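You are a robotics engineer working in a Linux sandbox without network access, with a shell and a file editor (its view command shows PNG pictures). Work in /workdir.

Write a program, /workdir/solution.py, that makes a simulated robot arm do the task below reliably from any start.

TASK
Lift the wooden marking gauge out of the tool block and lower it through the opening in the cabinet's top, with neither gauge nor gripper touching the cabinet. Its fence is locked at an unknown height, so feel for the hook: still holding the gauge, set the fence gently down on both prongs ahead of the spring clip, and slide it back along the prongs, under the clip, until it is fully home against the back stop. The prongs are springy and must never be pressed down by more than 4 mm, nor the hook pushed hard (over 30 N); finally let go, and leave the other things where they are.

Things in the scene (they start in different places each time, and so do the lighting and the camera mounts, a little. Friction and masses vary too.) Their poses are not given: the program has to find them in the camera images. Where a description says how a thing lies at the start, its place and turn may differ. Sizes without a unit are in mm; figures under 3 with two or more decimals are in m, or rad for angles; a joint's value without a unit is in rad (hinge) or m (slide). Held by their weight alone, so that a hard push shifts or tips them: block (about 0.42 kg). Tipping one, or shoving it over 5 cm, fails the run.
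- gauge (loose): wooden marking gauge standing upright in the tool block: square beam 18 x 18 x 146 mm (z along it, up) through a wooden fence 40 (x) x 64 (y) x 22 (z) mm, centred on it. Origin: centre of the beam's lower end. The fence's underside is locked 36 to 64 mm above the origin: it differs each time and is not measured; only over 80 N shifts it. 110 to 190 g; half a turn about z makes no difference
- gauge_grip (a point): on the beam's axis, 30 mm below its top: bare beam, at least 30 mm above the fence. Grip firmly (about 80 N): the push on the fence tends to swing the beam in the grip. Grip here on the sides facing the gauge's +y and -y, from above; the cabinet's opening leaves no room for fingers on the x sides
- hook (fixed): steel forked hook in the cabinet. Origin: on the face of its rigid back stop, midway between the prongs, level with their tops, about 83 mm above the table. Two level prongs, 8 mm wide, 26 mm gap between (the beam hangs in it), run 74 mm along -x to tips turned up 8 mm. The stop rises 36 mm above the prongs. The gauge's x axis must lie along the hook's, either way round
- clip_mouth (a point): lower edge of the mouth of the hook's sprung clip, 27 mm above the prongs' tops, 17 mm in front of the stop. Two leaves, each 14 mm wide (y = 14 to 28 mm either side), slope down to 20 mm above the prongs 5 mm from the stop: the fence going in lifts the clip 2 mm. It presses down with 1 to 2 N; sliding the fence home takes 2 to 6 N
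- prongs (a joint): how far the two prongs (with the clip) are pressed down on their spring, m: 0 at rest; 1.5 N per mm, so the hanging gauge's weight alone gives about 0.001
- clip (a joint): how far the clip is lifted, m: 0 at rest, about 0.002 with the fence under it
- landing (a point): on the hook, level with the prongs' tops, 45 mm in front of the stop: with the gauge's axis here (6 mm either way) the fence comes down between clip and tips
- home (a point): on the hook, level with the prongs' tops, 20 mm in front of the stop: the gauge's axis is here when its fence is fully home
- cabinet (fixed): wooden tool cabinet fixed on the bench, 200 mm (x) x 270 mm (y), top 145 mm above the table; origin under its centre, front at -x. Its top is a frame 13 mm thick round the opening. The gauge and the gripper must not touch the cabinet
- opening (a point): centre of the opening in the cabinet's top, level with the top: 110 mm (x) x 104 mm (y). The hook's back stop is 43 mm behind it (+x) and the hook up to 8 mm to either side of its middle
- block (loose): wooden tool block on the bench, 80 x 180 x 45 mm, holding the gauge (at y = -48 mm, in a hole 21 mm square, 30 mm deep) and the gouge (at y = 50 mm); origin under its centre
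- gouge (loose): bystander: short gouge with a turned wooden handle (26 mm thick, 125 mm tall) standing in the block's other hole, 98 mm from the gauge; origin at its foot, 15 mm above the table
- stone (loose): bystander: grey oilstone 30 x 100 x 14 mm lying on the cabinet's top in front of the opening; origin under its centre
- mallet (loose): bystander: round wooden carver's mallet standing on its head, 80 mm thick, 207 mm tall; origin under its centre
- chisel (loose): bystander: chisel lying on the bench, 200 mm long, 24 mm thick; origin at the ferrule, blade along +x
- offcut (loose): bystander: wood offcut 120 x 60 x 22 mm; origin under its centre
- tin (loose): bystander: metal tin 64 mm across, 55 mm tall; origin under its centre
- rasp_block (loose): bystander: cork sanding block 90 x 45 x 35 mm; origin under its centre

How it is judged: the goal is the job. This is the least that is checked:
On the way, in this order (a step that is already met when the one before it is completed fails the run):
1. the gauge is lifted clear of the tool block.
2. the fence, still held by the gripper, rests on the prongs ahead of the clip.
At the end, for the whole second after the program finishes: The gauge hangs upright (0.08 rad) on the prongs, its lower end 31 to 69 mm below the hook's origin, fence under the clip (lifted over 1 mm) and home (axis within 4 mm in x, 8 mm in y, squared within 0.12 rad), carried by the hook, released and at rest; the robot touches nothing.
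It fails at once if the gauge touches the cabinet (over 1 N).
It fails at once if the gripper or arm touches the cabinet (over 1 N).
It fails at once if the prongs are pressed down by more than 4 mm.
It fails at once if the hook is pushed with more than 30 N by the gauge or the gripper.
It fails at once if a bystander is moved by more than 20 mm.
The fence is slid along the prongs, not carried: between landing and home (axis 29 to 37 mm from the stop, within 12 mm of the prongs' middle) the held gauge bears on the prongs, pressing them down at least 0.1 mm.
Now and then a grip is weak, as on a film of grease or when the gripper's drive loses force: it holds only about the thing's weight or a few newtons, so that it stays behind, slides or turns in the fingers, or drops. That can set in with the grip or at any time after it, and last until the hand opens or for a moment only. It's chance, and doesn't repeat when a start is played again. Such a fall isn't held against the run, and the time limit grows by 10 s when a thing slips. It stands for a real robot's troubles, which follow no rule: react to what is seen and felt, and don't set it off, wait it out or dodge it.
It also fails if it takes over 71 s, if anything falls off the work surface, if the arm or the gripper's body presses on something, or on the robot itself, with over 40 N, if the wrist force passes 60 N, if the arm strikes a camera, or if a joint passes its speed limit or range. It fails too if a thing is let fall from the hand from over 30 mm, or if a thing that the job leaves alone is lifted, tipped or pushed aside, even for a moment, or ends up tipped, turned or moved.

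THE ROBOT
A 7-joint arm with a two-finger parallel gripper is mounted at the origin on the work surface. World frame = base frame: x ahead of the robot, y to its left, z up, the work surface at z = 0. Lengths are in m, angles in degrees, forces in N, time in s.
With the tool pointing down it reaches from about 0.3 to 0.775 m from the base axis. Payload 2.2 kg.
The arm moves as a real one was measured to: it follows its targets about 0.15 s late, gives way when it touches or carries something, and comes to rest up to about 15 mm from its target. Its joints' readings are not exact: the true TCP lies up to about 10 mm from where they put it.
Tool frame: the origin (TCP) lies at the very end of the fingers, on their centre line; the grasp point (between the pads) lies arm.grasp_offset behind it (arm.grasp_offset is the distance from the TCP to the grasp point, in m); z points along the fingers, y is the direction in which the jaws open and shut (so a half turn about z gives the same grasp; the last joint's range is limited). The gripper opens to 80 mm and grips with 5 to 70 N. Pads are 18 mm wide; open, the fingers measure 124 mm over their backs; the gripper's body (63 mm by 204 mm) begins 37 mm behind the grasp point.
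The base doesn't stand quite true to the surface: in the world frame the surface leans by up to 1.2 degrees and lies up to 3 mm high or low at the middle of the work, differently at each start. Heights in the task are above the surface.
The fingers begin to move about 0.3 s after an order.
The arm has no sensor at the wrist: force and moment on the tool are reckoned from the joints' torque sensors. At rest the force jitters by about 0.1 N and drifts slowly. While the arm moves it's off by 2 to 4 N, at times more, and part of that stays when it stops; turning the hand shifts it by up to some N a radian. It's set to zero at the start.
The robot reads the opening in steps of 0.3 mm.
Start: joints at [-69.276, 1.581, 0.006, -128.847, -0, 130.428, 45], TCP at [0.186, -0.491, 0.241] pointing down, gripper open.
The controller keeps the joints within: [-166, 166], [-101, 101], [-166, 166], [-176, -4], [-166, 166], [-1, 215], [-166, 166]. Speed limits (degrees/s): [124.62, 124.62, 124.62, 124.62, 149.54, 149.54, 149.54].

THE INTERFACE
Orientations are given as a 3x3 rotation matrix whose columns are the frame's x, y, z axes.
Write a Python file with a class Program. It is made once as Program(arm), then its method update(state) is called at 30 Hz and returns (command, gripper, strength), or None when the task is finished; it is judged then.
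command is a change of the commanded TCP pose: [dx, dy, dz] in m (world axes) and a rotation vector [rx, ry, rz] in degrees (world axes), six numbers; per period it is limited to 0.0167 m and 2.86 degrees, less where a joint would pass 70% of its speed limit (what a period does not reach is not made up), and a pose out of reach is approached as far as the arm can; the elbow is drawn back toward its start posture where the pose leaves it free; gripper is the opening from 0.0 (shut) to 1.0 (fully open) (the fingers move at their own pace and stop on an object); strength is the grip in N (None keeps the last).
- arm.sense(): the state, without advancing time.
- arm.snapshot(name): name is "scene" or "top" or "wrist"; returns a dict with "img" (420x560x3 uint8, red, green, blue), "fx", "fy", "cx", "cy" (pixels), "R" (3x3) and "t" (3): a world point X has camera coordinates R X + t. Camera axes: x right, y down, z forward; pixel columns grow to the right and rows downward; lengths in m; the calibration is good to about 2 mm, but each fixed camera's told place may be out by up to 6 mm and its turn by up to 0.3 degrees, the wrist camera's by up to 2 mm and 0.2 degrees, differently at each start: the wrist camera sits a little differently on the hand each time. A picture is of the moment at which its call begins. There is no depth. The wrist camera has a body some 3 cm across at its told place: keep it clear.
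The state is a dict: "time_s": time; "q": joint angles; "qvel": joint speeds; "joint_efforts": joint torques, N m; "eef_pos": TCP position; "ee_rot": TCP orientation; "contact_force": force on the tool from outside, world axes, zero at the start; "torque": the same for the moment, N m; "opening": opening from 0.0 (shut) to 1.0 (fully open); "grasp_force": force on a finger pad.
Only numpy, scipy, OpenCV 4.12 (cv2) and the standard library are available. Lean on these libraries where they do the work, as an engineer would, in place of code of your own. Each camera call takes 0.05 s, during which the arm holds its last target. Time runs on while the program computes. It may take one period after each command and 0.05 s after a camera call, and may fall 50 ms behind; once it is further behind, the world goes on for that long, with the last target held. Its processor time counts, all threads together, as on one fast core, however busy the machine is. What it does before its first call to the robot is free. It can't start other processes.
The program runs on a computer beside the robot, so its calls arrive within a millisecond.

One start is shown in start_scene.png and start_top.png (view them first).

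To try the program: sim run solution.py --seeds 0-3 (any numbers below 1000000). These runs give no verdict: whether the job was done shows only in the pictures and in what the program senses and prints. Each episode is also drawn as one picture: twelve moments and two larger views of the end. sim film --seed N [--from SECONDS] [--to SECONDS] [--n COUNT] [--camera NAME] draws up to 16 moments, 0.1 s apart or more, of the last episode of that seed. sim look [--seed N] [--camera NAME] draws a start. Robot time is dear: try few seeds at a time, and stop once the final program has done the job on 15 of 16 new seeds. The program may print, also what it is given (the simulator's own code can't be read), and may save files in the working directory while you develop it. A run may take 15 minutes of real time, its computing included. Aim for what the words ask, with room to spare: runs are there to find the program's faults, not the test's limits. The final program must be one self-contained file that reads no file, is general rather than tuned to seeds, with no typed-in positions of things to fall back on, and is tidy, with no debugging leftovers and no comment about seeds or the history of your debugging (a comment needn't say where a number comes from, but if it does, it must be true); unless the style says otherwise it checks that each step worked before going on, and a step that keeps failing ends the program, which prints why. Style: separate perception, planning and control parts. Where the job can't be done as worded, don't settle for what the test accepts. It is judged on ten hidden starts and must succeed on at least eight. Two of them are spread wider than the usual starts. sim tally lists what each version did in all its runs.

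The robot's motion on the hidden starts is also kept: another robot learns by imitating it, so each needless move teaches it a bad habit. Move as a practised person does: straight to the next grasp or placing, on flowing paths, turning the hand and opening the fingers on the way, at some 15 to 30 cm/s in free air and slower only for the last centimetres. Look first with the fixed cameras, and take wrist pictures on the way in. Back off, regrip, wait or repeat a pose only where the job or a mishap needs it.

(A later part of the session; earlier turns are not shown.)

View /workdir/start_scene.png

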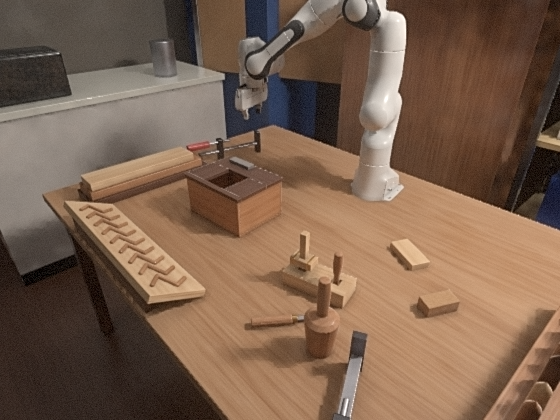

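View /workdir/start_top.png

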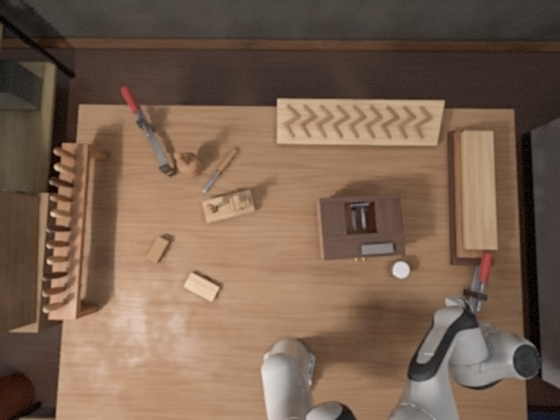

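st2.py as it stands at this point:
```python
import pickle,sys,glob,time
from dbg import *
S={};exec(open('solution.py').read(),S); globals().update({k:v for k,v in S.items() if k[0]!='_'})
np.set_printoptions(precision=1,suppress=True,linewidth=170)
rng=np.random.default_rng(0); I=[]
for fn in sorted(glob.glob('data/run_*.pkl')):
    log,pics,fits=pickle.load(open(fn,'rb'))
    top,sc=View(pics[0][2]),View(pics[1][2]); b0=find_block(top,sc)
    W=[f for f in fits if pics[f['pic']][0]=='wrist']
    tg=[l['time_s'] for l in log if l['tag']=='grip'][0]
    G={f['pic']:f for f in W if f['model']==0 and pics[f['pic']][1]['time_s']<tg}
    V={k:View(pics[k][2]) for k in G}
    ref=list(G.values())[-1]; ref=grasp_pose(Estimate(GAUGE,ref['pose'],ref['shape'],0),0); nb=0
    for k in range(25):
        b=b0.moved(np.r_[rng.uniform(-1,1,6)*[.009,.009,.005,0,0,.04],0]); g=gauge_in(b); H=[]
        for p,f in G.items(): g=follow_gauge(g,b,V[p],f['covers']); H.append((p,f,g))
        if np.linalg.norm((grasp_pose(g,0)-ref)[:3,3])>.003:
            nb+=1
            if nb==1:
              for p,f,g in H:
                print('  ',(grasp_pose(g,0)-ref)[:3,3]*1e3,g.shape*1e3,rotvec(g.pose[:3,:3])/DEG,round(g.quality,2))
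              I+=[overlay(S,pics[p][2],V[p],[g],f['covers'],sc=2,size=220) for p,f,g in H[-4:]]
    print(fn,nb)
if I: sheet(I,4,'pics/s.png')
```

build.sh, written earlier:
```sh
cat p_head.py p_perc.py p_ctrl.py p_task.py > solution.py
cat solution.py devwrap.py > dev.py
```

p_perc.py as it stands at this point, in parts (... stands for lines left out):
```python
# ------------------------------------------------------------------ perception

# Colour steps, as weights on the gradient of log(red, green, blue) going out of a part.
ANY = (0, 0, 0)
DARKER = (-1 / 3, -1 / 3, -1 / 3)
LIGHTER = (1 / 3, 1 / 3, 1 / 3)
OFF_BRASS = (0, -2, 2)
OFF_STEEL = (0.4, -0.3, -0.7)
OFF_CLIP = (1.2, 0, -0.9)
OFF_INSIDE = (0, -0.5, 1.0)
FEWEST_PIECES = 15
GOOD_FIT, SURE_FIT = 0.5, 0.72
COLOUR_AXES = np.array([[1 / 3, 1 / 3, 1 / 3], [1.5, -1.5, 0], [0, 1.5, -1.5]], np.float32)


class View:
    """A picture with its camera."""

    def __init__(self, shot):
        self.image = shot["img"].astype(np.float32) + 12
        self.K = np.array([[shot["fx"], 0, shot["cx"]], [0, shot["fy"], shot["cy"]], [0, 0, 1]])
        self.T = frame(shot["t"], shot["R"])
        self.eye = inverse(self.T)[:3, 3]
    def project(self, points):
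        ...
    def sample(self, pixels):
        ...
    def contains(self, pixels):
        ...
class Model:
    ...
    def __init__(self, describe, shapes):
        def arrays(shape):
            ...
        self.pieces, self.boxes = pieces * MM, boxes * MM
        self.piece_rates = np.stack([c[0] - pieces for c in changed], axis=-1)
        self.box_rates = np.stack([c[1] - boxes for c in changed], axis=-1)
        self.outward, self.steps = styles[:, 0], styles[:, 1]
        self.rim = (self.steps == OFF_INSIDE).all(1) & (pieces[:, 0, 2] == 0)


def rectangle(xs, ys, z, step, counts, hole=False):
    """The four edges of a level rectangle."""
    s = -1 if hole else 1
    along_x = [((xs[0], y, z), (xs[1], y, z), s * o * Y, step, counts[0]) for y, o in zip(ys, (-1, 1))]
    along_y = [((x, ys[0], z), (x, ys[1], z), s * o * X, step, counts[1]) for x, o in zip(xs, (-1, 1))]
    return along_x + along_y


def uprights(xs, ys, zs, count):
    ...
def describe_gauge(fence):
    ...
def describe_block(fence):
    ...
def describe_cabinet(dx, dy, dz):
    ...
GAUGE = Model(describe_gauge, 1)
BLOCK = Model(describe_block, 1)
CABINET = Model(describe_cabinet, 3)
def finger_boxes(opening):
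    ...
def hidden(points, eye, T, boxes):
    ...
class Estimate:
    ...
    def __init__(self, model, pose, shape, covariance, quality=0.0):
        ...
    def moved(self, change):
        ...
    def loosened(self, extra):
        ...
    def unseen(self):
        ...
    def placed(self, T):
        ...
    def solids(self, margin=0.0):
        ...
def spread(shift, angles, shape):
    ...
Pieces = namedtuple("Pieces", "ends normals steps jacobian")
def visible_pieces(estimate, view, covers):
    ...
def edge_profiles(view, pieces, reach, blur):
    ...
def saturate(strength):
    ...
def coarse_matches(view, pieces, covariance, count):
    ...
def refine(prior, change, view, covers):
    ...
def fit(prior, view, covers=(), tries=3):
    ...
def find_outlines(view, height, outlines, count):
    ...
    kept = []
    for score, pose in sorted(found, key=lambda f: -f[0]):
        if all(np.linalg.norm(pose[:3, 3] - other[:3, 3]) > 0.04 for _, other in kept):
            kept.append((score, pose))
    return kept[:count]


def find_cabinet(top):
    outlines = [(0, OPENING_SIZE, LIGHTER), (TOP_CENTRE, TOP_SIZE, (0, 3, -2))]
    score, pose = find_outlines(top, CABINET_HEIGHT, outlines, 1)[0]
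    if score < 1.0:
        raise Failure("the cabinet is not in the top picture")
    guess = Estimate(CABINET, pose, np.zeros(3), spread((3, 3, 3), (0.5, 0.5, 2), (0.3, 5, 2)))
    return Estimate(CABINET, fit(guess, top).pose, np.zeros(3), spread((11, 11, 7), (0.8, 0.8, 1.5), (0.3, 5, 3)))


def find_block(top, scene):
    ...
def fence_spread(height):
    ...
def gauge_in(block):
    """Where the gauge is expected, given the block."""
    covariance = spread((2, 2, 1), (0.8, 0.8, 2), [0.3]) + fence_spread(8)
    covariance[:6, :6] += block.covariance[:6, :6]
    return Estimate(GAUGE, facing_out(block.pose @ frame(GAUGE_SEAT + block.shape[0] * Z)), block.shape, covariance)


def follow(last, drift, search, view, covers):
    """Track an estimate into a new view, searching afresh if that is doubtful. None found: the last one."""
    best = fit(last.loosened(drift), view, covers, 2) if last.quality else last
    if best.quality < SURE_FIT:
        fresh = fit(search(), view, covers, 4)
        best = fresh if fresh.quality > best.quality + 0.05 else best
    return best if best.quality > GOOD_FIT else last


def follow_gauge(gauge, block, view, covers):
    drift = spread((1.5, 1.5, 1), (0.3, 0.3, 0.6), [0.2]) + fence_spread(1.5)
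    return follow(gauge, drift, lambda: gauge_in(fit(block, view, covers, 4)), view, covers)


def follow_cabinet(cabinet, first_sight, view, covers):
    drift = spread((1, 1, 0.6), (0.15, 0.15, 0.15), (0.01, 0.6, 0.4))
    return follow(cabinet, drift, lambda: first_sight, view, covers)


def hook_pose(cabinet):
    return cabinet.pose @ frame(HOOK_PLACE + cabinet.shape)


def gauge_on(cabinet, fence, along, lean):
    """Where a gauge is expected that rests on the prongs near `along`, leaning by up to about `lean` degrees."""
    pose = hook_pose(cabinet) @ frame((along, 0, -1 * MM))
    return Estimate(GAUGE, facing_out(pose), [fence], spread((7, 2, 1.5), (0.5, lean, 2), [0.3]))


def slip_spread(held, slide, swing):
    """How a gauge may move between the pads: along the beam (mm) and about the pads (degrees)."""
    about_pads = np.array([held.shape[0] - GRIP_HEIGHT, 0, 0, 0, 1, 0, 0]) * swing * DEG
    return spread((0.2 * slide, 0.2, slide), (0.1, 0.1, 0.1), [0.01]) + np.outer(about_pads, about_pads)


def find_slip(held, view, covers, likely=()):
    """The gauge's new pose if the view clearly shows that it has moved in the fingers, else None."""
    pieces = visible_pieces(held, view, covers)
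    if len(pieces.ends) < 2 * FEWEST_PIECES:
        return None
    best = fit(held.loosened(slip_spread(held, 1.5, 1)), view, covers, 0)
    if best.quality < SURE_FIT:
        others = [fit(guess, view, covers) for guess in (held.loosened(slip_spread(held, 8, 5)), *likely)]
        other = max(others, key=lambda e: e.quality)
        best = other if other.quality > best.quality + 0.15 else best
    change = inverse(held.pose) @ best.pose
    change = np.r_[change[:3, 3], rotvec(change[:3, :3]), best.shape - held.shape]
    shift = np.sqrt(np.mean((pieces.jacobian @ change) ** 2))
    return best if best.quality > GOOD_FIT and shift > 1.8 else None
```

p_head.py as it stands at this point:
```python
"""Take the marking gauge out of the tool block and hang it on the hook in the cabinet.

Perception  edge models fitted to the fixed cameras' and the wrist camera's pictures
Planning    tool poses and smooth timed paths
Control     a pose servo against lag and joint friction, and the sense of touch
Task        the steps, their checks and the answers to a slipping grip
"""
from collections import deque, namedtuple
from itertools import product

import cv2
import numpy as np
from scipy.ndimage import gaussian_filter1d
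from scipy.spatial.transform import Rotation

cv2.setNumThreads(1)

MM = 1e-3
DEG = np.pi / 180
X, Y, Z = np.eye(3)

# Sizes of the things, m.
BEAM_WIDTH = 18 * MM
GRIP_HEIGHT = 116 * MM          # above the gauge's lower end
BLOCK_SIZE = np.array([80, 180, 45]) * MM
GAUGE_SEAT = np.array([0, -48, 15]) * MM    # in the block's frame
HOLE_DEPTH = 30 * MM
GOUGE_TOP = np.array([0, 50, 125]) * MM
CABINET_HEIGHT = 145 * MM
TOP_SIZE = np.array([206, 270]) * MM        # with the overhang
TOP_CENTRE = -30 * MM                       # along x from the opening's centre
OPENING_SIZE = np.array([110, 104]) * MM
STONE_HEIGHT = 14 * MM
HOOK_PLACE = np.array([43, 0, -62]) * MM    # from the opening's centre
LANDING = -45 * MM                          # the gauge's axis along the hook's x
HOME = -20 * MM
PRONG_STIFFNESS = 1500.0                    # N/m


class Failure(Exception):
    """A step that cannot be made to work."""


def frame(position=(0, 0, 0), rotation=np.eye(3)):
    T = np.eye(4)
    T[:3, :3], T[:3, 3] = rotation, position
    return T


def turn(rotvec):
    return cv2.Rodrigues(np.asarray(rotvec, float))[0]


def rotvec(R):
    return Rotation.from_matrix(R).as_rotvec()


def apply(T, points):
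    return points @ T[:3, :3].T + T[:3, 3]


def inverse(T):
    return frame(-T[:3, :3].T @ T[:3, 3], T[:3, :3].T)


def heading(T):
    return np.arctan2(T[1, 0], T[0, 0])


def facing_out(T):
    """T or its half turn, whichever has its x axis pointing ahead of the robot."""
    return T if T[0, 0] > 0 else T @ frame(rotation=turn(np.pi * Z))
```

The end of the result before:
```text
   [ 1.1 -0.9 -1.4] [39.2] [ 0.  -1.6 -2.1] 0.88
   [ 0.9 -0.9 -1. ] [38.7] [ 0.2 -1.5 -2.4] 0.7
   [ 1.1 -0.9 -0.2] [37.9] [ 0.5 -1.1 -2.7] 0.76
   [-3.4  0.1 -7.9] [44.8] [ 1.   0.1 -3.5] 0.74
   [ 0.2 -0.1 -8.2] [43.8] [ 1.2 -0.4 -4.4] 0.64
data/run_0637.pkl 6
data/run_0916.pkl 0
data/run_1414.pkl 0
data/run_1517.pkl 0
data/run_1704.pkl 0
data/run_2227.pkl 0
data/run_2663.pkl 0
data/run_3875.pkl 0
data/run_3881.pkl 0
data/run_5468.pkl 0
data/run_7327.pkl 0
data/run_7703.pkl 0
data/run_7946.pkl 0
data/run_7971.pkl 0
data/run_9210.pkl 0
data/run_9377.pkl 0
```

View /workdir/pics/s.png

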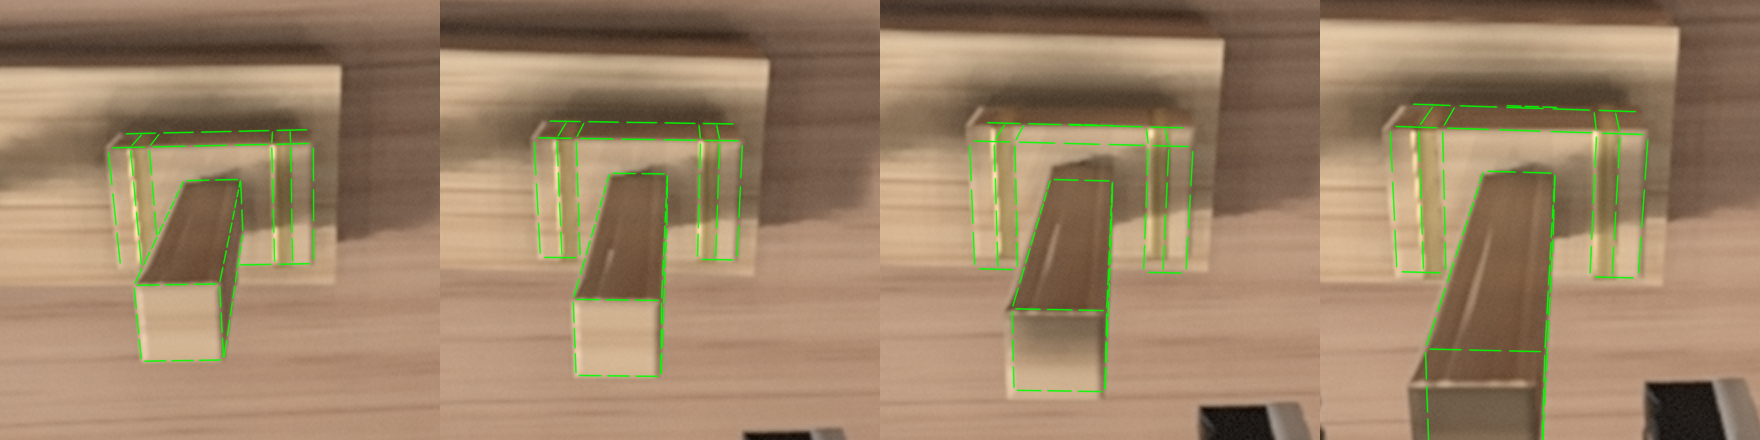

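```bash
cd /workdir; python3 - <<'E'
s=open('p_perc.py').read()
a=s.index('def follow(');b=s.index('def follow_gauge')
s=s[:a]+'''def follow(last, drift, search, view, covers):
    """Track an estimate into a new view, or search afresh until some view has made it sure.

    The result carries the best quality of its track. If nothing is found it is the last estimate.
    """
    best = fit(last.loosened(drift), view, covers, 2) if last.quality else last
    if best.quality > GOOD_FIT:
        best.quality = max(best.quality, last.quality)
    if best.quality < SURE_FIT:
        fresh = fit(search(), view, covers, 4)
        if fresh.quality > max(best.quality + 0.05, last.quality - 0.1):
            best = fresh
    return best if best.quality > GOOD_FIT else last


'''+s[b:]
open('p_perc.py','w').write(s)
E
sh build.sh; python3 st2.py | grep -v ' 0$'; cat p_task.py
```

```text
   [ 0.4  0.7 -7.8] [41.4] [-0.5 -1.9 -1.5] 0.77
   [-0.2 -0.4 -5.6] [40.7] [-0.2 -1.9 -2.2] 0.77
   [-0.2 -0.2 -4.2] [40.1] [-0.1 -1.9 -2.6] 0.77
   [-0.6 -0.4 -4.5] [40.5] [ 0.5 -1.9 -3. ] 0.77
   [-1.1  0.1 -3.6] [39.6] [ 0.9 -1.8 -3.7] 0.77
data/run_0637.pkl 3
   [ 2.  -2.2 -8.4] [69.8] [  1.1  -0.5 -12.4] 0.74
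   [ 2.  -1.6 -9.4] [71.3] [  0.4  -0.5 -12. ] 0.74
   [ 1.4 -0.8 -9.3] [70.8] [  0.   -0.6 -12. ] 0.74
   [ 1.  -0.4 -8.3] [70.3] [ -0.2  -0.8 -12. ] 0.74
   [ 0.6 -0.2 -8.5] [71.3] [ -0.2  -0.9 -11.8] 0.76
data/run_5468.pkl 1
# ------------------------------------------------------------------------ task

GRIP_FORCE = 70.0
APPROACH_OPENING = 48 * MM
RELEASE_OPENING = 32 * MM       # leaves the fingers clear of the opening's sides
PRESS = 1.7 * MM                # how far the prongs are pressed down in the slide
OWN_PRESS = 1.0 * MM            # ... and by the gauge's own weight
ATTEMPTS = 5


class Slip(Exception):
    """The gauge is no longer held well enough to go on."""


class Program:
    def __init__(self, arm):
        self.arm = arm
        self.steps = self.job()
        self.path = self.servo = None
        self.cabinet = self.cabinet_from_top = self.block = None
        self.gauge = None           # in the world frame
        self.held = None            # in the tool frame
        self.jaws = FULL_OPENING
        self.last_look, self.about_to_look = -np.inf, False

    def update(self, state):
        self.state, self.time = state, state["time_s"]
        self.tool = frame(state["eef_pos"], state["ee_rot"])
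        self.force = np.array(state["contact_force"])
        self.opening = state["opening"] * FULL_OPENING
        if self.path is None:
            self.path, self.servo = Path(self.tool, self.time), Servo(self.tool, self.time)
        self.servo.observe(self.tool, state["q"], self.time)
        self.path.advance(self.time)
        try:
            next(self.steps)
        except StopIteration:
            return None
        except Failure as failure:
            print("Stopped:", failure)
            return None
        now = self.arm.sense()["time_s"]
        self.path.advance(now)
        # A command that stands through a picture aims at the middle of that longer wait.
        reference = self.path.at(now + self.about_to_look * SNAPSHOT_TIME / 2)
        return self.servo.step(reference, now), self.jaws / FULL_OPENING, GRIP_FORCE

    def job(self):
        top, scene = View(self.arm.snapshot("top")), View(self.arm.snapshot("scene"))
        self.cabinet, self.block = find_cabinet(top), find_block(top, scene)
        self.cabinet_from_top, self.gauge = self.cabinet, gauge_in(self.block)
        yield
        yield from self.reach()
        in_block = True
        for _ in range(ATTEMPTS):
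            try:
                yield from self.grip()
                if in_block:
                    yield from self.carry()
                    in_block = False
                    yield from self.lower()
                    yield from self.touch()
                else:
                    yield from self.reseat()
                yield from self.slide()
            except Slip as slip:
                print(f"At {self.time:.1f} s {slip}.")
            if in_block:
                yield from self.return_to_block()
                continue
            yield from self.release()
            if self.is_home():
                print(f"The gauge hangs home on the hook after {self.time:.1f} s.")
                return
            self.path.go(self.grasp(), 0.1, 0.6)
            yield from self.finish_move(0.1)
        raise Failure(f"the gauge is not home after {ATTEMPTS} grips")

    # Helpers

    def wait(self, seconds):
        end = self.time + seconds
        while self.time < end:
            yield

    def finish_move(self, early=0.0):
        while self.path.remaining() > early:
            yield

    def look_due(self, interval):
        return self.time - self.last_look >= interval

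    def look(self):
        """A wrist picture, and what the fingers hide in it."""
        self.about_to_look = True
        yield
        self.about_to_look, self.last_look = False, self.time
        return View(self.arm.snapshot("wrist")), [(self.tool, finger_boxes(self.opening))]

    def stay(self):
        self.servo.accept(self.tool)
        self.path.rest_at(to_vector(self.tool))

    def grasp(self, above=0.0):
        return grasp_pose(self.gauge, self.arm.grasp_offset) @ frame(-above * Z)

    def on_hook(self, along, above):
        return carrying_pose(hook_pose(self.cabinet), (along, 0, above), self.held)

    def fence_place(self, tool=None):
        """The middle of the held fence's underside, in the hook's frame."""
        tool = self.tool if tool is None else tool
        return apply(inverse(hook_pose(self.cabinet)), (tool @ self.held.pose)[:3, 3])

    def planned_place(self):
        return self.fence_place(to_frame(self.path.at(self.path.time)))

    def check_fingers(self):
        if abs(self.opening - BEAM_WIDTH) > 4 * MM:
            raise Slip("the beam is not between the fingers")

    def see_held(self, view, covers, likely=()):
        """Follow the gauge in the fingers. Returns whether it has moved there."""
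        moved = find_slip(self.held.placed(self.tool), view, covers + [self.cabinet.solids(1.5 * MM)], likely)
        if moved:
            self.held = moved.placed(inverse(self.tool))
        return moved is not None

    def see_cabinet(self, view, covers):
        self.cabinet = follow_cabinet(self.cabinet, self.cabinet_from_top, view, covers)

    def see_gauge(self):
        view, covers = yield from self.look()
        self.gauge = follow_gauge(self.gauge, self.block, view, covers)

    # Steps

    def reach(self):
        """Go to the gauge in the block, correcting the aim from wrist pictures on the way in."""
        self.jaws = APPROACH_OPENING
        travel = self.path.go(self.grasp(100 * MM), CRUISE, 0.7)
        self.path.go(self.grasp(), 0.12, 0.75, delay=travel.duration - 0.5)
        while self.path.remaining() > 0.15:
            gap = self.grasp()[:3, 3] - self.tool[:3, 3]
            if not self.gauge.quality and gap[2] > -0.08:
                yield from self.stop_and_find()
            elif np.linalg.norm(gap[:2]) < 0.06 and gap[2] < -0.025 and self.look_due(0.2):
                yield from self.see_gauge()
                self.path.correct(self.grasp())
            yield

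    def stop_and_find(self):
        """Look for the gauge in the block from where the hand is, and head for it."""
        self.path.brake()
        self.gauge = self.gauge.unseen().loosened(spread((3, 3, 1), (1, 1, 2), [0]))
        for _ in range(3):
            yield from self.wait(0.35)
            yield from self.see_gauge()
            if self.gauge.quality:
                self.path.go(self.grasp(max(self.tool[2, 3] - self.grasp()[2, 3], 0)), 0.08, 0.2)
                self.path.go(self.grasp(), 0.1, 0.5, delay=0.2)
                return
        raise Failure("the gauge is not to be seen in the block")

    def grip(self):
        """Close on the beam, with the arm giving way, and see how the gauge sits in the fingers."""
        self.jaws = 0.0
        yield from self.wait(0.2)
        self.servo.stiff = False
        end = self.time + 0.8
        while self.time < end and self.state["grasp_force"] < 0.5 * GRIP_FORCE:
            yield
        view, covers = yield from self.look()
        self.stay()
        # The pads square the beam and centre it between them.
        x, _, z = apply(inverse(self.tool), self.gauge.pose[:3, 3])
        swing = rotvec(DOWN @ self.tool[:3, :3].T @ self.gauge.pose[:3, :3])[1]
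        guess = Estimate(GAUGE, self.tool @ frame((x, 0, z), DOWN @ turn(swing * Y)), self.gauge.shape,
                         spread((1, 1.5, 0.7), (0.2, 0.6, 0.3), [0.3]))
        self.held = fit(guess, view, covers + [self.cabinet.solids(1.5 * MM)]).placed(inverse(self.tool))
        self.check_fingers()
        if self.state["grasp_force"] < 0.5 * GRIP_FORCE:
            raise Slip("the grip is weak")

    def carry(self):
        """Draw the gauge out of its hole and bring it over the opening."""
        fence = self.held.shape[0]
        height = -HOOK_PLACE[2] + STONE_HEIGHT + 22 * MM + fence
        over = self.on_hook(LANDING, height)
        rise = np.r_[self.gauge.pose[:3, 2], 0, 0, 0]
        self.path.add(rise * 40 * MM, 0.08, 0.45)
        self.path.add(rise * (over[2, 3] - self.tool[2, 3] - 40 * MM), 0.2, 0.5, delay=0.45)
        travel = self.path.go(over, CRUISE, 0.65, delay=0.85)
        drop = lower_end(self.tool @ self.held.pose, fence) - self.tool[:3, 3]
        self.path.put_off(travel, lambda p: clear_of_cabinet(self.cabinet, p + drop, 55 * MM, 12 * MM))
        start = self.tool[2, 3]
        while np.linalg.norm(self.fence_place()[:2] - (LANDING, 0)) > 0.09 or self.time < travel.start:
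            self.check_fingers()
            risen = self.tool[2, 3] - start
            if risen > 5 * MM and self.look_due(0.3) and (yield from self.see_lift()):
                if self.lifted() < min(0.6 * risen, 15 * MM):
                    yield from self.put_back()
                    yield from self.carry()
                    return
                self.path.correct(self.on_hook(LANDING, height))
            yield

    def lifted(self):
        return (self.tool @ self.held.pose)[2, 3] - self.gauge.pose[2, 3]

    def see_lift(self):
        view, covers = yield from self.look()
        left_behind = self.gauge.loosened(slip_spread(self.gauge, 3, 1))
        return self.see_held(view, covers, [left_behind] if self.lifted() < 60 * MM else [])

    def put_back(self):
        """The gauge lags in the fingers: stop, and unless it has come out after all, seat it for a new grip."""
        self.path.brake()
        yield from self.wait(0.35)
        self.check_fingers()
        yield from self.see_lift()
        if self.lifted() < HOLE_DEPTH - 3 * MM:
            if self.lifted() > 3 * MM:
                self.path.add(np.r_[-self.lifted() * self.gauge.pose[:3, 2], 0, 0, 0], 0.06, 0.25)
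                yield from self.finish_move(0.1)
            raise Slip("the gauge stayed behind in the block")

    def return_to_block(self):
        """After a slip on the way out: open the hand and go for the gauge in its hole again."""
        self.jaws = APPROACH_OPENING
        if np.linalg.norm((self.tool - self.grasp())[:2, 3]) > 60 * MM:
            raise Failure("the gauge has fallen on the way to the cabinet")
        yield from self.stop_and_find()
        yield from self.finish_move(0.1)

    def lower(self):
        """Bring the fence to just above the landing; each narrow place is entered only in line."""
        fence = self.held.shape[0]
        end = self.time + 8
        while (height := self.planned_place()[2]) > 5 * MM:
            if self.time > end:
                raise Failure("the gauge could not be lined up with the hook")
            self.check_fingers()
            up = hook_pose(self.cabinet)[:3, 2]
            if self.look_due(0.2) and height > 10 * MM:
                view, covers = yield from self.look()
                self.see_held(view, covers)
                self.see_cabinet(view, covers + [self.held.placed(self.tool).solids(2 * MM)])
                self.path.correct(self.on_hook(LANDING, 0), free=up)
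            gauge = inverse(hook_pose(self.cabinet)) @ self.tool @ self.held.pose
            miss = max(np.abs(p[:2] - (LANDING, 0)).max() for p in (gauge[:3, 3], lower_end(gauge, fence)))
            if not self.cabinet.quality:
                self.path.steer(-up, 0, 0)
            elif miss > 25 * MM:
                self.path.steer(-up, height - (fence + STONE_HEIGHT + 6 * MM - HOOK_PLACE[2]), 0.12)
            elif miss > 2.5 * MM and height > fence:
                self.path.steer(-up, height - max(fence + 10 * MM, 8 * MM - HOOK_PLACE[2]), 0.12)
            else:
                self.path.steer(-up, height - 5 * MM, 0.12, 0.005)
            yield

    def touch(self):
        """Feel for the prongs, and stop with the fence pressing them down a little."""
        up = hook_pose(self.cabinet)[:3, 2]
        if self.planned_place()[2] < 2 * MM:
            self.path.rest_at(self.path.at(self.time))
            self.path.go(self.on_hook(LANDING, 6 * MM), 0.05, 0.2)
            yield from self.wait(self.path.remaining() + 0.2)
        feel = Touch()
        self.path.creep = -up * 0.005
        while True:
            height = self.fence_place()[2]
            load = feel.load(height, up @ self.force, up @ self.servo.deflection[:3])
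            if load > (1.2 if height < 2.5 * MM else 2.2):
                break
            if height < -7 * MM:
                raise Slip("the prongs are not felt where they were seen")
            yield
        contact = height + load / PRONG_STIFFNESS
        self.path.rest_at(self.path.at(self.time))
        self.path.base[:3] += up * (contact - PRESS - self.planned_place()[2])

    def reseat(self):
        """After a new grip on the hook: press on the prongs again, or land afresh if it sits askew."""
        gauge = inverse(hook_pose(self.cabinet)) @ self.tool @ self.held.pose
        if gauge[0, 3] < LANDING + 10 * MM and (gauge[2, 3] > 2.5 * MM or gauge[2, 2] < np.cos(3 * DEG)):
            self.path.add(np.r_[15 * MM * Z, 0, 0, 0], 0.05, 0.3)
            self.path.go(self.on_hook(LANDING, gauge[2, 3] + 15 * MM), 0.05, 0.3, delay=0.3)
            yield from self.finish_move()
            yield from self.lower()
            yield from self.touch()
        else:
            level = self.on_hook(gauge[0, 3], gauge[2, 3] - (PRESS - OWN_PRESS))
            self.path.go(level, 0.02, 0.15)
            yield from self.finish_move()

    def slide(self):
        """Slide the fence level along the prongs until the stop holds it."""
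        along = hook_pose(self.cabinet)[:3, 0]
        unloaded, start, trail = along @ self.force, self.fence_place()[0], deque()
        while True:
            self.check_fingers()
            if self.look_due(0.2):
                if self.see_held(*(yield from self.look())):
                    raise Slip("the gauge turned in the fingers")
            x = self.fence_place()[0]
            trail.append((self.time, x))
            while trail[0][0] < self.time - 0.25:
                trail.popleft()
            if x > HOME - 3 * MM and x - trail[0][1] < 0.5 * MM and self.planned_place()[0] > x + 2 * MM:
                return
            # Once under way the arm presses no harder, so that a tilting fence cannot crush the prongs.
            if x > start + 4 * MM and self.servo.most_push == np.inf:
                self.servo.most_push = self.servo.offset[2] + 0.4 * MM
            if self.servo.deflection[2] > self.servo.most_push + 1 * MM:
                raise Slip("the fence bore down too hard")
            if unloaded - along @ self.force > 14 or x > HOME + 4 * MM:
                raise Slip("the fence did not come to rest at the stop")
            self.path.steer(along, HOME - 2 * MM - self.planned_place()[0], 0.018, 0.008)
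            yield

    def release(self):
        """Ease off, open, rise clear of the beam and see where the gauge hangs."""
        self.jaws, self.servo.stiff = RELEASE_OPENING, False
        self.path.rest_at(self.path.at(self.time))
        hook = hook_pose(self.cabinet)
        self.path.add(np.r_[hook[:3, :3] @ (-3 * MM, 0, 0.7 * MM), 0, 0, 0], 0.03, 0.12)
        end = self.time + 1.5
        while self.opening < RELEASE_OPENING - 5 * MM:
            if self.time > end:
                raise Failure("the hand does not open")
            yield
        x, y, z = self.fence_place()
        along = np.clip(x, LANDING, HOME)
        self.stay()
        self.path.add(np.r_[hook[:3, :3] @ (along - x, -y, max(70 * MM - z, 0)), 0, 0, 0], 0.15, 0.45)
        yield from self.finish_move()
        for _ in range(3):
            view, covers = yield from self.look()
            guesses = [gauge_on(self.cabinet, self.held.shape[0], x, lean)
                       for x, lean in ((along, 0.7), ((LANDING + HOME) / 2, 0.7), (LANDING, 5))]
            self.see_cabinet(view, covers + [guesses[0].solids(3 * MM)])
            fits = []
            for guess in guesses:
                fits.append(fit(guess, view, covers + [self.cabinet.solids(1 * MM)]))
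                if fits[-1].quality > SURE_FIT:
                    break
            self.gauge = max(fits, key=lambda e: e.quality)
            if self.gauge.quality > GOOD_FIT:
                return
            yield from self.wait(0.3)
        raise Failure("the gauge has fallen and is not on the hook")

    def is_home(self):
        gauge = inverse(hook_pose(self.cabinet)) @ self.gauge.pose
        return gauge[0, 3] > HOME - 2.2 * MM and gauge[2, 2] > np.cos(3.5 * DEG)
```

```bash
cd /workdir; python3 - <<'E'
s=open('p_perc.py').read()
s=s.replace("drift = spread((1.5, 1.5, 1), (0.3, 0.3, 0.6), [0.2]) + fence_spread(1.5)","drift = spread((1.2, 1.2, 1), (0.3, 0.3, 0.6), [3.5]) + fence_spread(1.5)").replace("view, covers, 2) if last","view, covers, 4) if last")
open('p_perc.py','w').write(s)
E
sh build.sh; python3 st2.py | grep -v ' 0$'; python3 stress.py | cut -c1-75
```

```text
   [ 0.4  0.7 -7.8] [41.4] [-0.5 -1.9 -1.5] 0.77
   [ 0.  -0.6 -2.9] [38.1] [-0.  -1.8 -2.2] 0.77
   [ 0.3 -0.9 -2.1] [38.2] [ 0.5 -1.4 -2.6] 0.77
   [-0.4 -0.4 -3.9] [39.5] [ 0.7 -1.7 -3.2] 0.77
   [-0.8 -0.  -3. ] [39.3] [ 0.9 -1.7 -3.7] 0.77
data/run_0637.pkl 1
0637 G err 3.2 minq 0.77 unseen 0 h 39.2..39.3 (38.4) | C [-0.  -0.   0.1  
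0916 G err 0.1 minq 0.81 unseen 0 h 61.3..61.4 (60.9) | C [ 0.  -0.1 -0.1  
1414 G err 0.4 minq 0.85 unseen 0 h 58.8..58.8 (59.0) | C [-0.   0.  -0.2  
1517 G err 0.3 minq 0.86 unseen 0 h 38.8..38.9 (39.1) | C [-0.2 -0.1 -0.7  
1704 G err 0.4 minq 0.88 unseen 0 h 43.3..43.3 (44.0) | C [0.1 0.  0.3 0.9]
2227 G err 0.4 minq 0.78 unseen 1 h 60.3..60.5 (60.5) | C [-0.1  0.2 -0.5  
2663 G err 0.4 minq 0.93 unseen 0 h 42.3..42.3 (42.8) | C [-0.  -0.  -0.1  
3875 G err 0.3 minq 0.86 unseen 0 h 38.5..38.7 (39.0) | C [ 0.1 -0.1  0.   
3881 G err 0.4 minq 0.84 unseen 0 h 50.4..50.5 (50.5) | C [ 0.1  0.1 -0.2  
5468 G err 0.2 minq 0.87 unseen 0 h 62.7..62.7 (62.3) | C [ 0.1 -0.1 -0.2  
7327 G err 0.1 minq 0.80 unseen 0 h 58.7..58.7 (58.2) | C [-0.1  0.1 -0.5  
7703 G err 0.8 minq 0.78 unseen 0 h 38.6..38.8 (38.5) | C [-0.   0.1 -0.3  
7946 G err 0.1 minq 0.88 unseen 0 h 62.0..62.1 (62.2) | C [ 0.  -0.1 -0.4  
7971 G err 1.1 minq 0.85 unseen 0 h 58.8..59.9 (59.5) | C [ 0.   0.2 -0.4  
9210 G err 0.5 minq 0.86 unseen 0 h 61.5..61.6 (61.9) | C [ 0.1 -0.  -0.4  
9377 G err 0.4 minq 0.86 unseen 0 h 41.4..41.5 (42.8) | C [ 0.1  0.  -0.8
```

```bash
cd /workdir; python3 - <<'E'
def sub(s,a,b):
    assert a in s,a
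    return s.replace(a,b)
s=open('p_perc.py').read()
a=s.index('def gauge_on');b=s.index('def slip_spread')
s=s[:a]+'''def gauge_on(cabinet, fence, along, lean):
    """A gauge expected on the prongs near `along`, leaning by about `lean` degrees at most."""
    pose = hook_pose(cabinet) @ frame((along, 0, -OWN_PRESS))
    return Estimate(GAUGE, facing_out(pose), [fence], spread((7, 2, 1.5), (0.5, lean, 2), [0.3]))


def find_on_hook(cabinet, fence, along, view, covers):
    """The released gauge: flat where it was left, else flat anywhere on the prongs, else askew."""
    fits = []
    for x, lean in ((along, 0.7), ((LANDING + HOME) / 2, 0.7), (LANDING, 5)):
        fits.append(fit(gauge_on(cabinet, fence, x, lean), view, covers + [cabinet.solids(1 * MM)]))
        if fits[-1].quality > SURE_FIT:
            break
    return max(fits, key=lambda e: e.quality)


def find_in_hand(gauge, tool, view, covers):
    """The gauge just gripped, in the tool frame. The pads have squared it and centred it between them."""
    x, _, z = apply(inverse(tool), gauge.pose[:3, 3])
    swing = rotvec(DOWN @ tool[:3, :3].T @ gauge.pose[:3, :3])[1]
    guess = Estimate(GAUGE, tool @ frame((x, 0, z), DOWN @ turn(swing * Y)), gauge.shape,
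                     spread((1, 1.5, 0.7), (0.2, 0.6, 0.3), [0.3]))
    return fit(guess, view, covers).placed(inverse(tool))


'''+s[b:]
s=sub(s,'''def rectangle(xs, ys, z, step, counts, hole=False):
    """The four edges of a level rectangle."""''','''def rectangle(xs, ys, z, step, counts, hole=False):
    """The four edges of a level rectangle, each as (start, end, outward, colour step, pieces)."""''')
s=sub(s,'''def find_cabinet(top):
''','''def find_cabinet(top):
    """The cabinet from above, with the doubt that the camera's mount and the joint readings leave."""
''')
s=sub(s,"# Colour steps, as weights on the gradient of log(red, green, blue) going out of a part.","# Colour steps, as weights on the relative change of (red, green, blue) going out of a part.")
s=sub(s,"FEWEST_PIECES = 15\nGOOD_FIT, SURE_FIT = 0.5, 0.72\nCOLOUR_AXES = np.array([[1 / 3, 1 / 3, 1 / 3], [1.5, -1.5, 0], [0, 1.5, -1.5]], np.float32)\n","COLOUR_AXES = np.array([[1 / 3, 1 / 3, 1 / 3], [1.5, -1.5, 0], [0, 1.5, -1.5]], np.float32)\n\nFEWEST_PIECES = 15\nGOOD_FIT, SURE_FIT = 0.5, 0.72      # shares of a model's edge pieces that are found in a picture\n")
open('p_perc.py','w').write(s)
s=open('p_head.py').read()
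s=sub(s,"PRONG_STIFFNESS = 1500.0                    # N/m\n","PRONG_STIFFNESS = 1500.0                    # N/m\nOWN_PRESS = 1 * MM                          # how far the gauge's weight presses the prongs down\n")
open('p_head.py','w').write(s)
s=open('p_task.py').read()
s=sub(s,"OWN_PRESS = 1.0 * MM            # ... and by the gauge's own weight\n","")
a=s.index("        # The pads square");b=s.index("        self.check_fingers()\n        if self.state")
s=s[:a]+"        self.held = find_in_hand(self.gauge, self.tool, view, covers + [self.cabinet.solids(1.5 * MM)])\n"+s[b:]
a=s.index("        for _ in range(3):\n            view, covers = yield from self.look()\n            guesses");b=s.index("            if self.gauge.quality > GOOD_FIT:\n                return\n            yield from self.wait(0.3)")
s=s[:a]+'''        fence = self.held.shape[0]
        for _ in range(3):
            view, covers = yield from self.look()
            self.see_cabinet(view, covers + [gauge_on(self.cabinet, fence, along, 0).solids(3 * MM)])
            self.gauge = find_on_hook(self.cabinet, fence, along, view, covers)
'''+s[b:]
s=sub(s,"class Program:\n","class Program:\n    \"\"\"The steps are generators that yield once per control period.\"\"\"\n\n")
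s=sub(s,"    def stay(self):\n","    def stay(self):\n        \"\"\"Start the next move from where the tool has come to.\"\"\"\n")
s=sub(s,"    def planned_place(self):\n","    def planned_place(self):\n        \"\"\"The same, for the reference that the arm is still following.\"\"\"\n")
s=sub(s,"    def lifted(self):\n","    def lifted(self):\n        \"\"\"How far the held gauge is above its seat in the block.\"\"\"\n")
s=sub(s,"    def see_lift(self):\n","    def see_lift(self):\n        \"\"\"Look for a slip, which close to the block may be that the gauge has not come along.\"\"\"\n")
open('p_task.py','w').write(s)
E
sh build.sh
echo '[19.0,"carry",0,0.55]' > fault.json; sim run dev.py --seeds 16
echo '[19.0,"carry",0,99]' > fault.json; sim run dev.py --seeds 17
echo '[17.9,"slide",0.7,99]' > fault.json; sim run dev.py --seeds 18; rm fault.json
```

```text
seed 16: ran (20.74 s, 0.14 s of it while the program computed)
  peaks (forces smoothed over 0.04 s; joint_speed as a share of its limit): {'wrist_N': 4.09, 'joint_speed': 0.28}
  printed:
    moved 6.2917 [ -3.59  -3.34 108.86] [1.24 0.12 0.59] 0.7160493827160493
    At 6.6 s the beam is not between the fingers.
    final [-19.95  -1.13  -0.38] [-0.24  0.03  0.83] 0.74 0.91
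    The gauge hangs home on the hook after 19.4 s.
    log 8355
seed 16 drawn, picture: /workdir/pics/film_32_16.png
1 run
seed 17: ran (19.93 s, 0.2 s of it while the program computed)
  peaks (forces smoothed over 0.04 s; joint_speed as a share of its limit): {'wrist_N': 4.21, 'joint_speed': 0.33}
  printed:
    moved 5.7 [-0.88 -0.38 64.94] [0.31 0.49 0.06] 0.7857142857142857
    moved 6.0833 [-1.75 -1.75 87.89] [ 0.71 -0.26 -0.02] 0.7831325301204819
    At 6.1 s the gauge stayed behind in the block.
    final [-19.52  -0.63   1.26] [0.3  0.11 0.97] 0.78 0.97
    The gauge hangs home on the hook after 18.6 s.
    log 5630
seed 17 drawn, picture: /workdir/pics/film_33_17.png
1 run
seed 18: ran (21.08 s, 0.22 s of it while the program computed)
  peaks (forces smoothed over 0.04 s; joint_speed as a share of its limit): {'wrist_N': 3.52, 'joint_speed': 0.24}
  printed:
    moved 13.6083 [-2.77 -0.17 52.8 ] [ 0.29  0.08 -0.02] 0.7692307692307693
    At 13.6 s the gauge turned in the fingers.
    final [-28.74  -1.28   0.89] [ 0.22  0.33 -0.16] 0.9 1.0
    final [-19.26  -0.81   1.22] [ 0.37  0.36 -0.36] 0.93 1.0
    The gauge hangs home on the hook after 19.7 s.
    log 3266
seed 18 drawn, picture: /workdir/pics/film_34_18.png
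1 run
```

```bash
cd /workdir; python3 show.py 3266 9 21 >/dev/null; sim run dev.py --seeds 100-107
```

View /workdir/pics/p0.png

```text
seed 100: ran (7.07 s, 0.2 s of it while the program computed)
  peaks (forces smoothed over 0.04 s; joint_speed as a share of its limit): {'wrist_N': 1.35, 'joint_speed': 0.28}
  printed:
    Stopped: the gauge is not to be seen in the block
    log 5872
seed 101: ran (16.89 s, 0.23 s of it while the program computed)
  peaks (forces smoothed over 0.04 s; joint_speed as a share of its limit): {'wrist_N': 3.66, 'joint_speed': 0.39}
  printed:
    final [-19.63  -0.02   0.58] [0.35 0.77 0.59] 0.87 0.92
    The gauge hangs home on the hook after 15.5 s.
    log 3147
seed 102: ran (16.81 s, 0.17 s of it while the program computed)
  peaks (forces smoothed over 0.04 s; joint_speed as a share of its limit): {'wrist_N': 3.86, 'joint_speed': 0.25}
  printed:
    final [-19.9   -0.13   0.57] [ 0.47  0.7  -0.42] 0.85 0.97
    The gauge hangs home on the hook after 15.5 s.
    log 7238
seed 103: ran (17.65 s, 0.18 s of it while the program computed)
  peaks (forces smoothed over 0.04 s; joint_speed as a share of its limit): {'wrist_N': 3.5, 'joint_speed': 0.31}
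  printed:
    moved 14.8167 [-8.91 -0.46 71.87] [0.15 2.38 0.05] 0.8571428571428571
    At 14.8 s the gauge turned in the fingers.
    final [-20.17  -1.03   0.54] [0.58 0.63 0.05] 0.91 1.0
    The gauge hangs home on the hook after 16.3 s.
    log 8423
seed 104: ran (16.89 s, 0.17 s of it while the program computed)
  peaks (forces smoothed over 0.04 s; joint_speed as a share of its limit): {'wrist_N': 4.26, 'joint_speed': 0.32}
  printed:
    final [-19.81  -0.52   0.52] [0.36 0.33 0.58] 0.89 0.96
    The gauge hangs home on the hook after 15.5 s.
    log 3862
seed 105: ran (16.66 s, 0.19 s of it while the program computed)
  peaks (forces smoothed over 0.04 s; joint_speed as a share of its limit): {'wrist_N': 4.21, 'joint_speed': 0.35}
  printed:
    final [-19.24  -0.59  -0.16] [0.46 0.62 0.54] 0.89 0.98
    The gauge hangs home on the hook after 15.3 s.
    log 1457
seed 106: ran (17.36 s, 0.16 s of it while the program computed)
  peaks (forces smoothed over 0.04 s; joint_speed as a share of its limit): {'wrist_N': 4.69, 'joint_speed': 0.31}
  printed:
    final [-21.63   0.15  -1.01] [ 0.24 -0.05  2.11] 0.78 0.95
    The gauge hangs home on the hook after 16.0 s.
    log 9885
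seed 107: ran (16.87 s, 0.15 s of it while the program computed)
  peaks (forces smoothed over 0.04 s; joint_speed as a share of its limit): {'wrist_N': 3.89, 'joint_speed': 0.37}
  printed:
    final [-19.35  -0.73   0.84] [-0.4   0.38  0.2 ] 0.87 0.83
    The gauge hangs home on the hook after 15.5 s.
    log 6964
seed 100 drawn, picture: /workdir/pics/film_42_100.png
seed 101 drawn, picture: /workdir/pics/film_42_101.png
seed 102 drawn, picture: /workdir/pics/film_42_102.png
seed 103 drawn, picture: /workdir/pics/film_42_103.png
seed 104 drawn, picture: /workdir/pics/film_42_104.png
seed 105 drawn, picture: /workdir/pics/film_42_105.png
seed 106 drawn, picture: /workdir/pics/film_42_106.png
seed 107 drawn, picture: /workdir/pics/film_42_107.png
8 run
```

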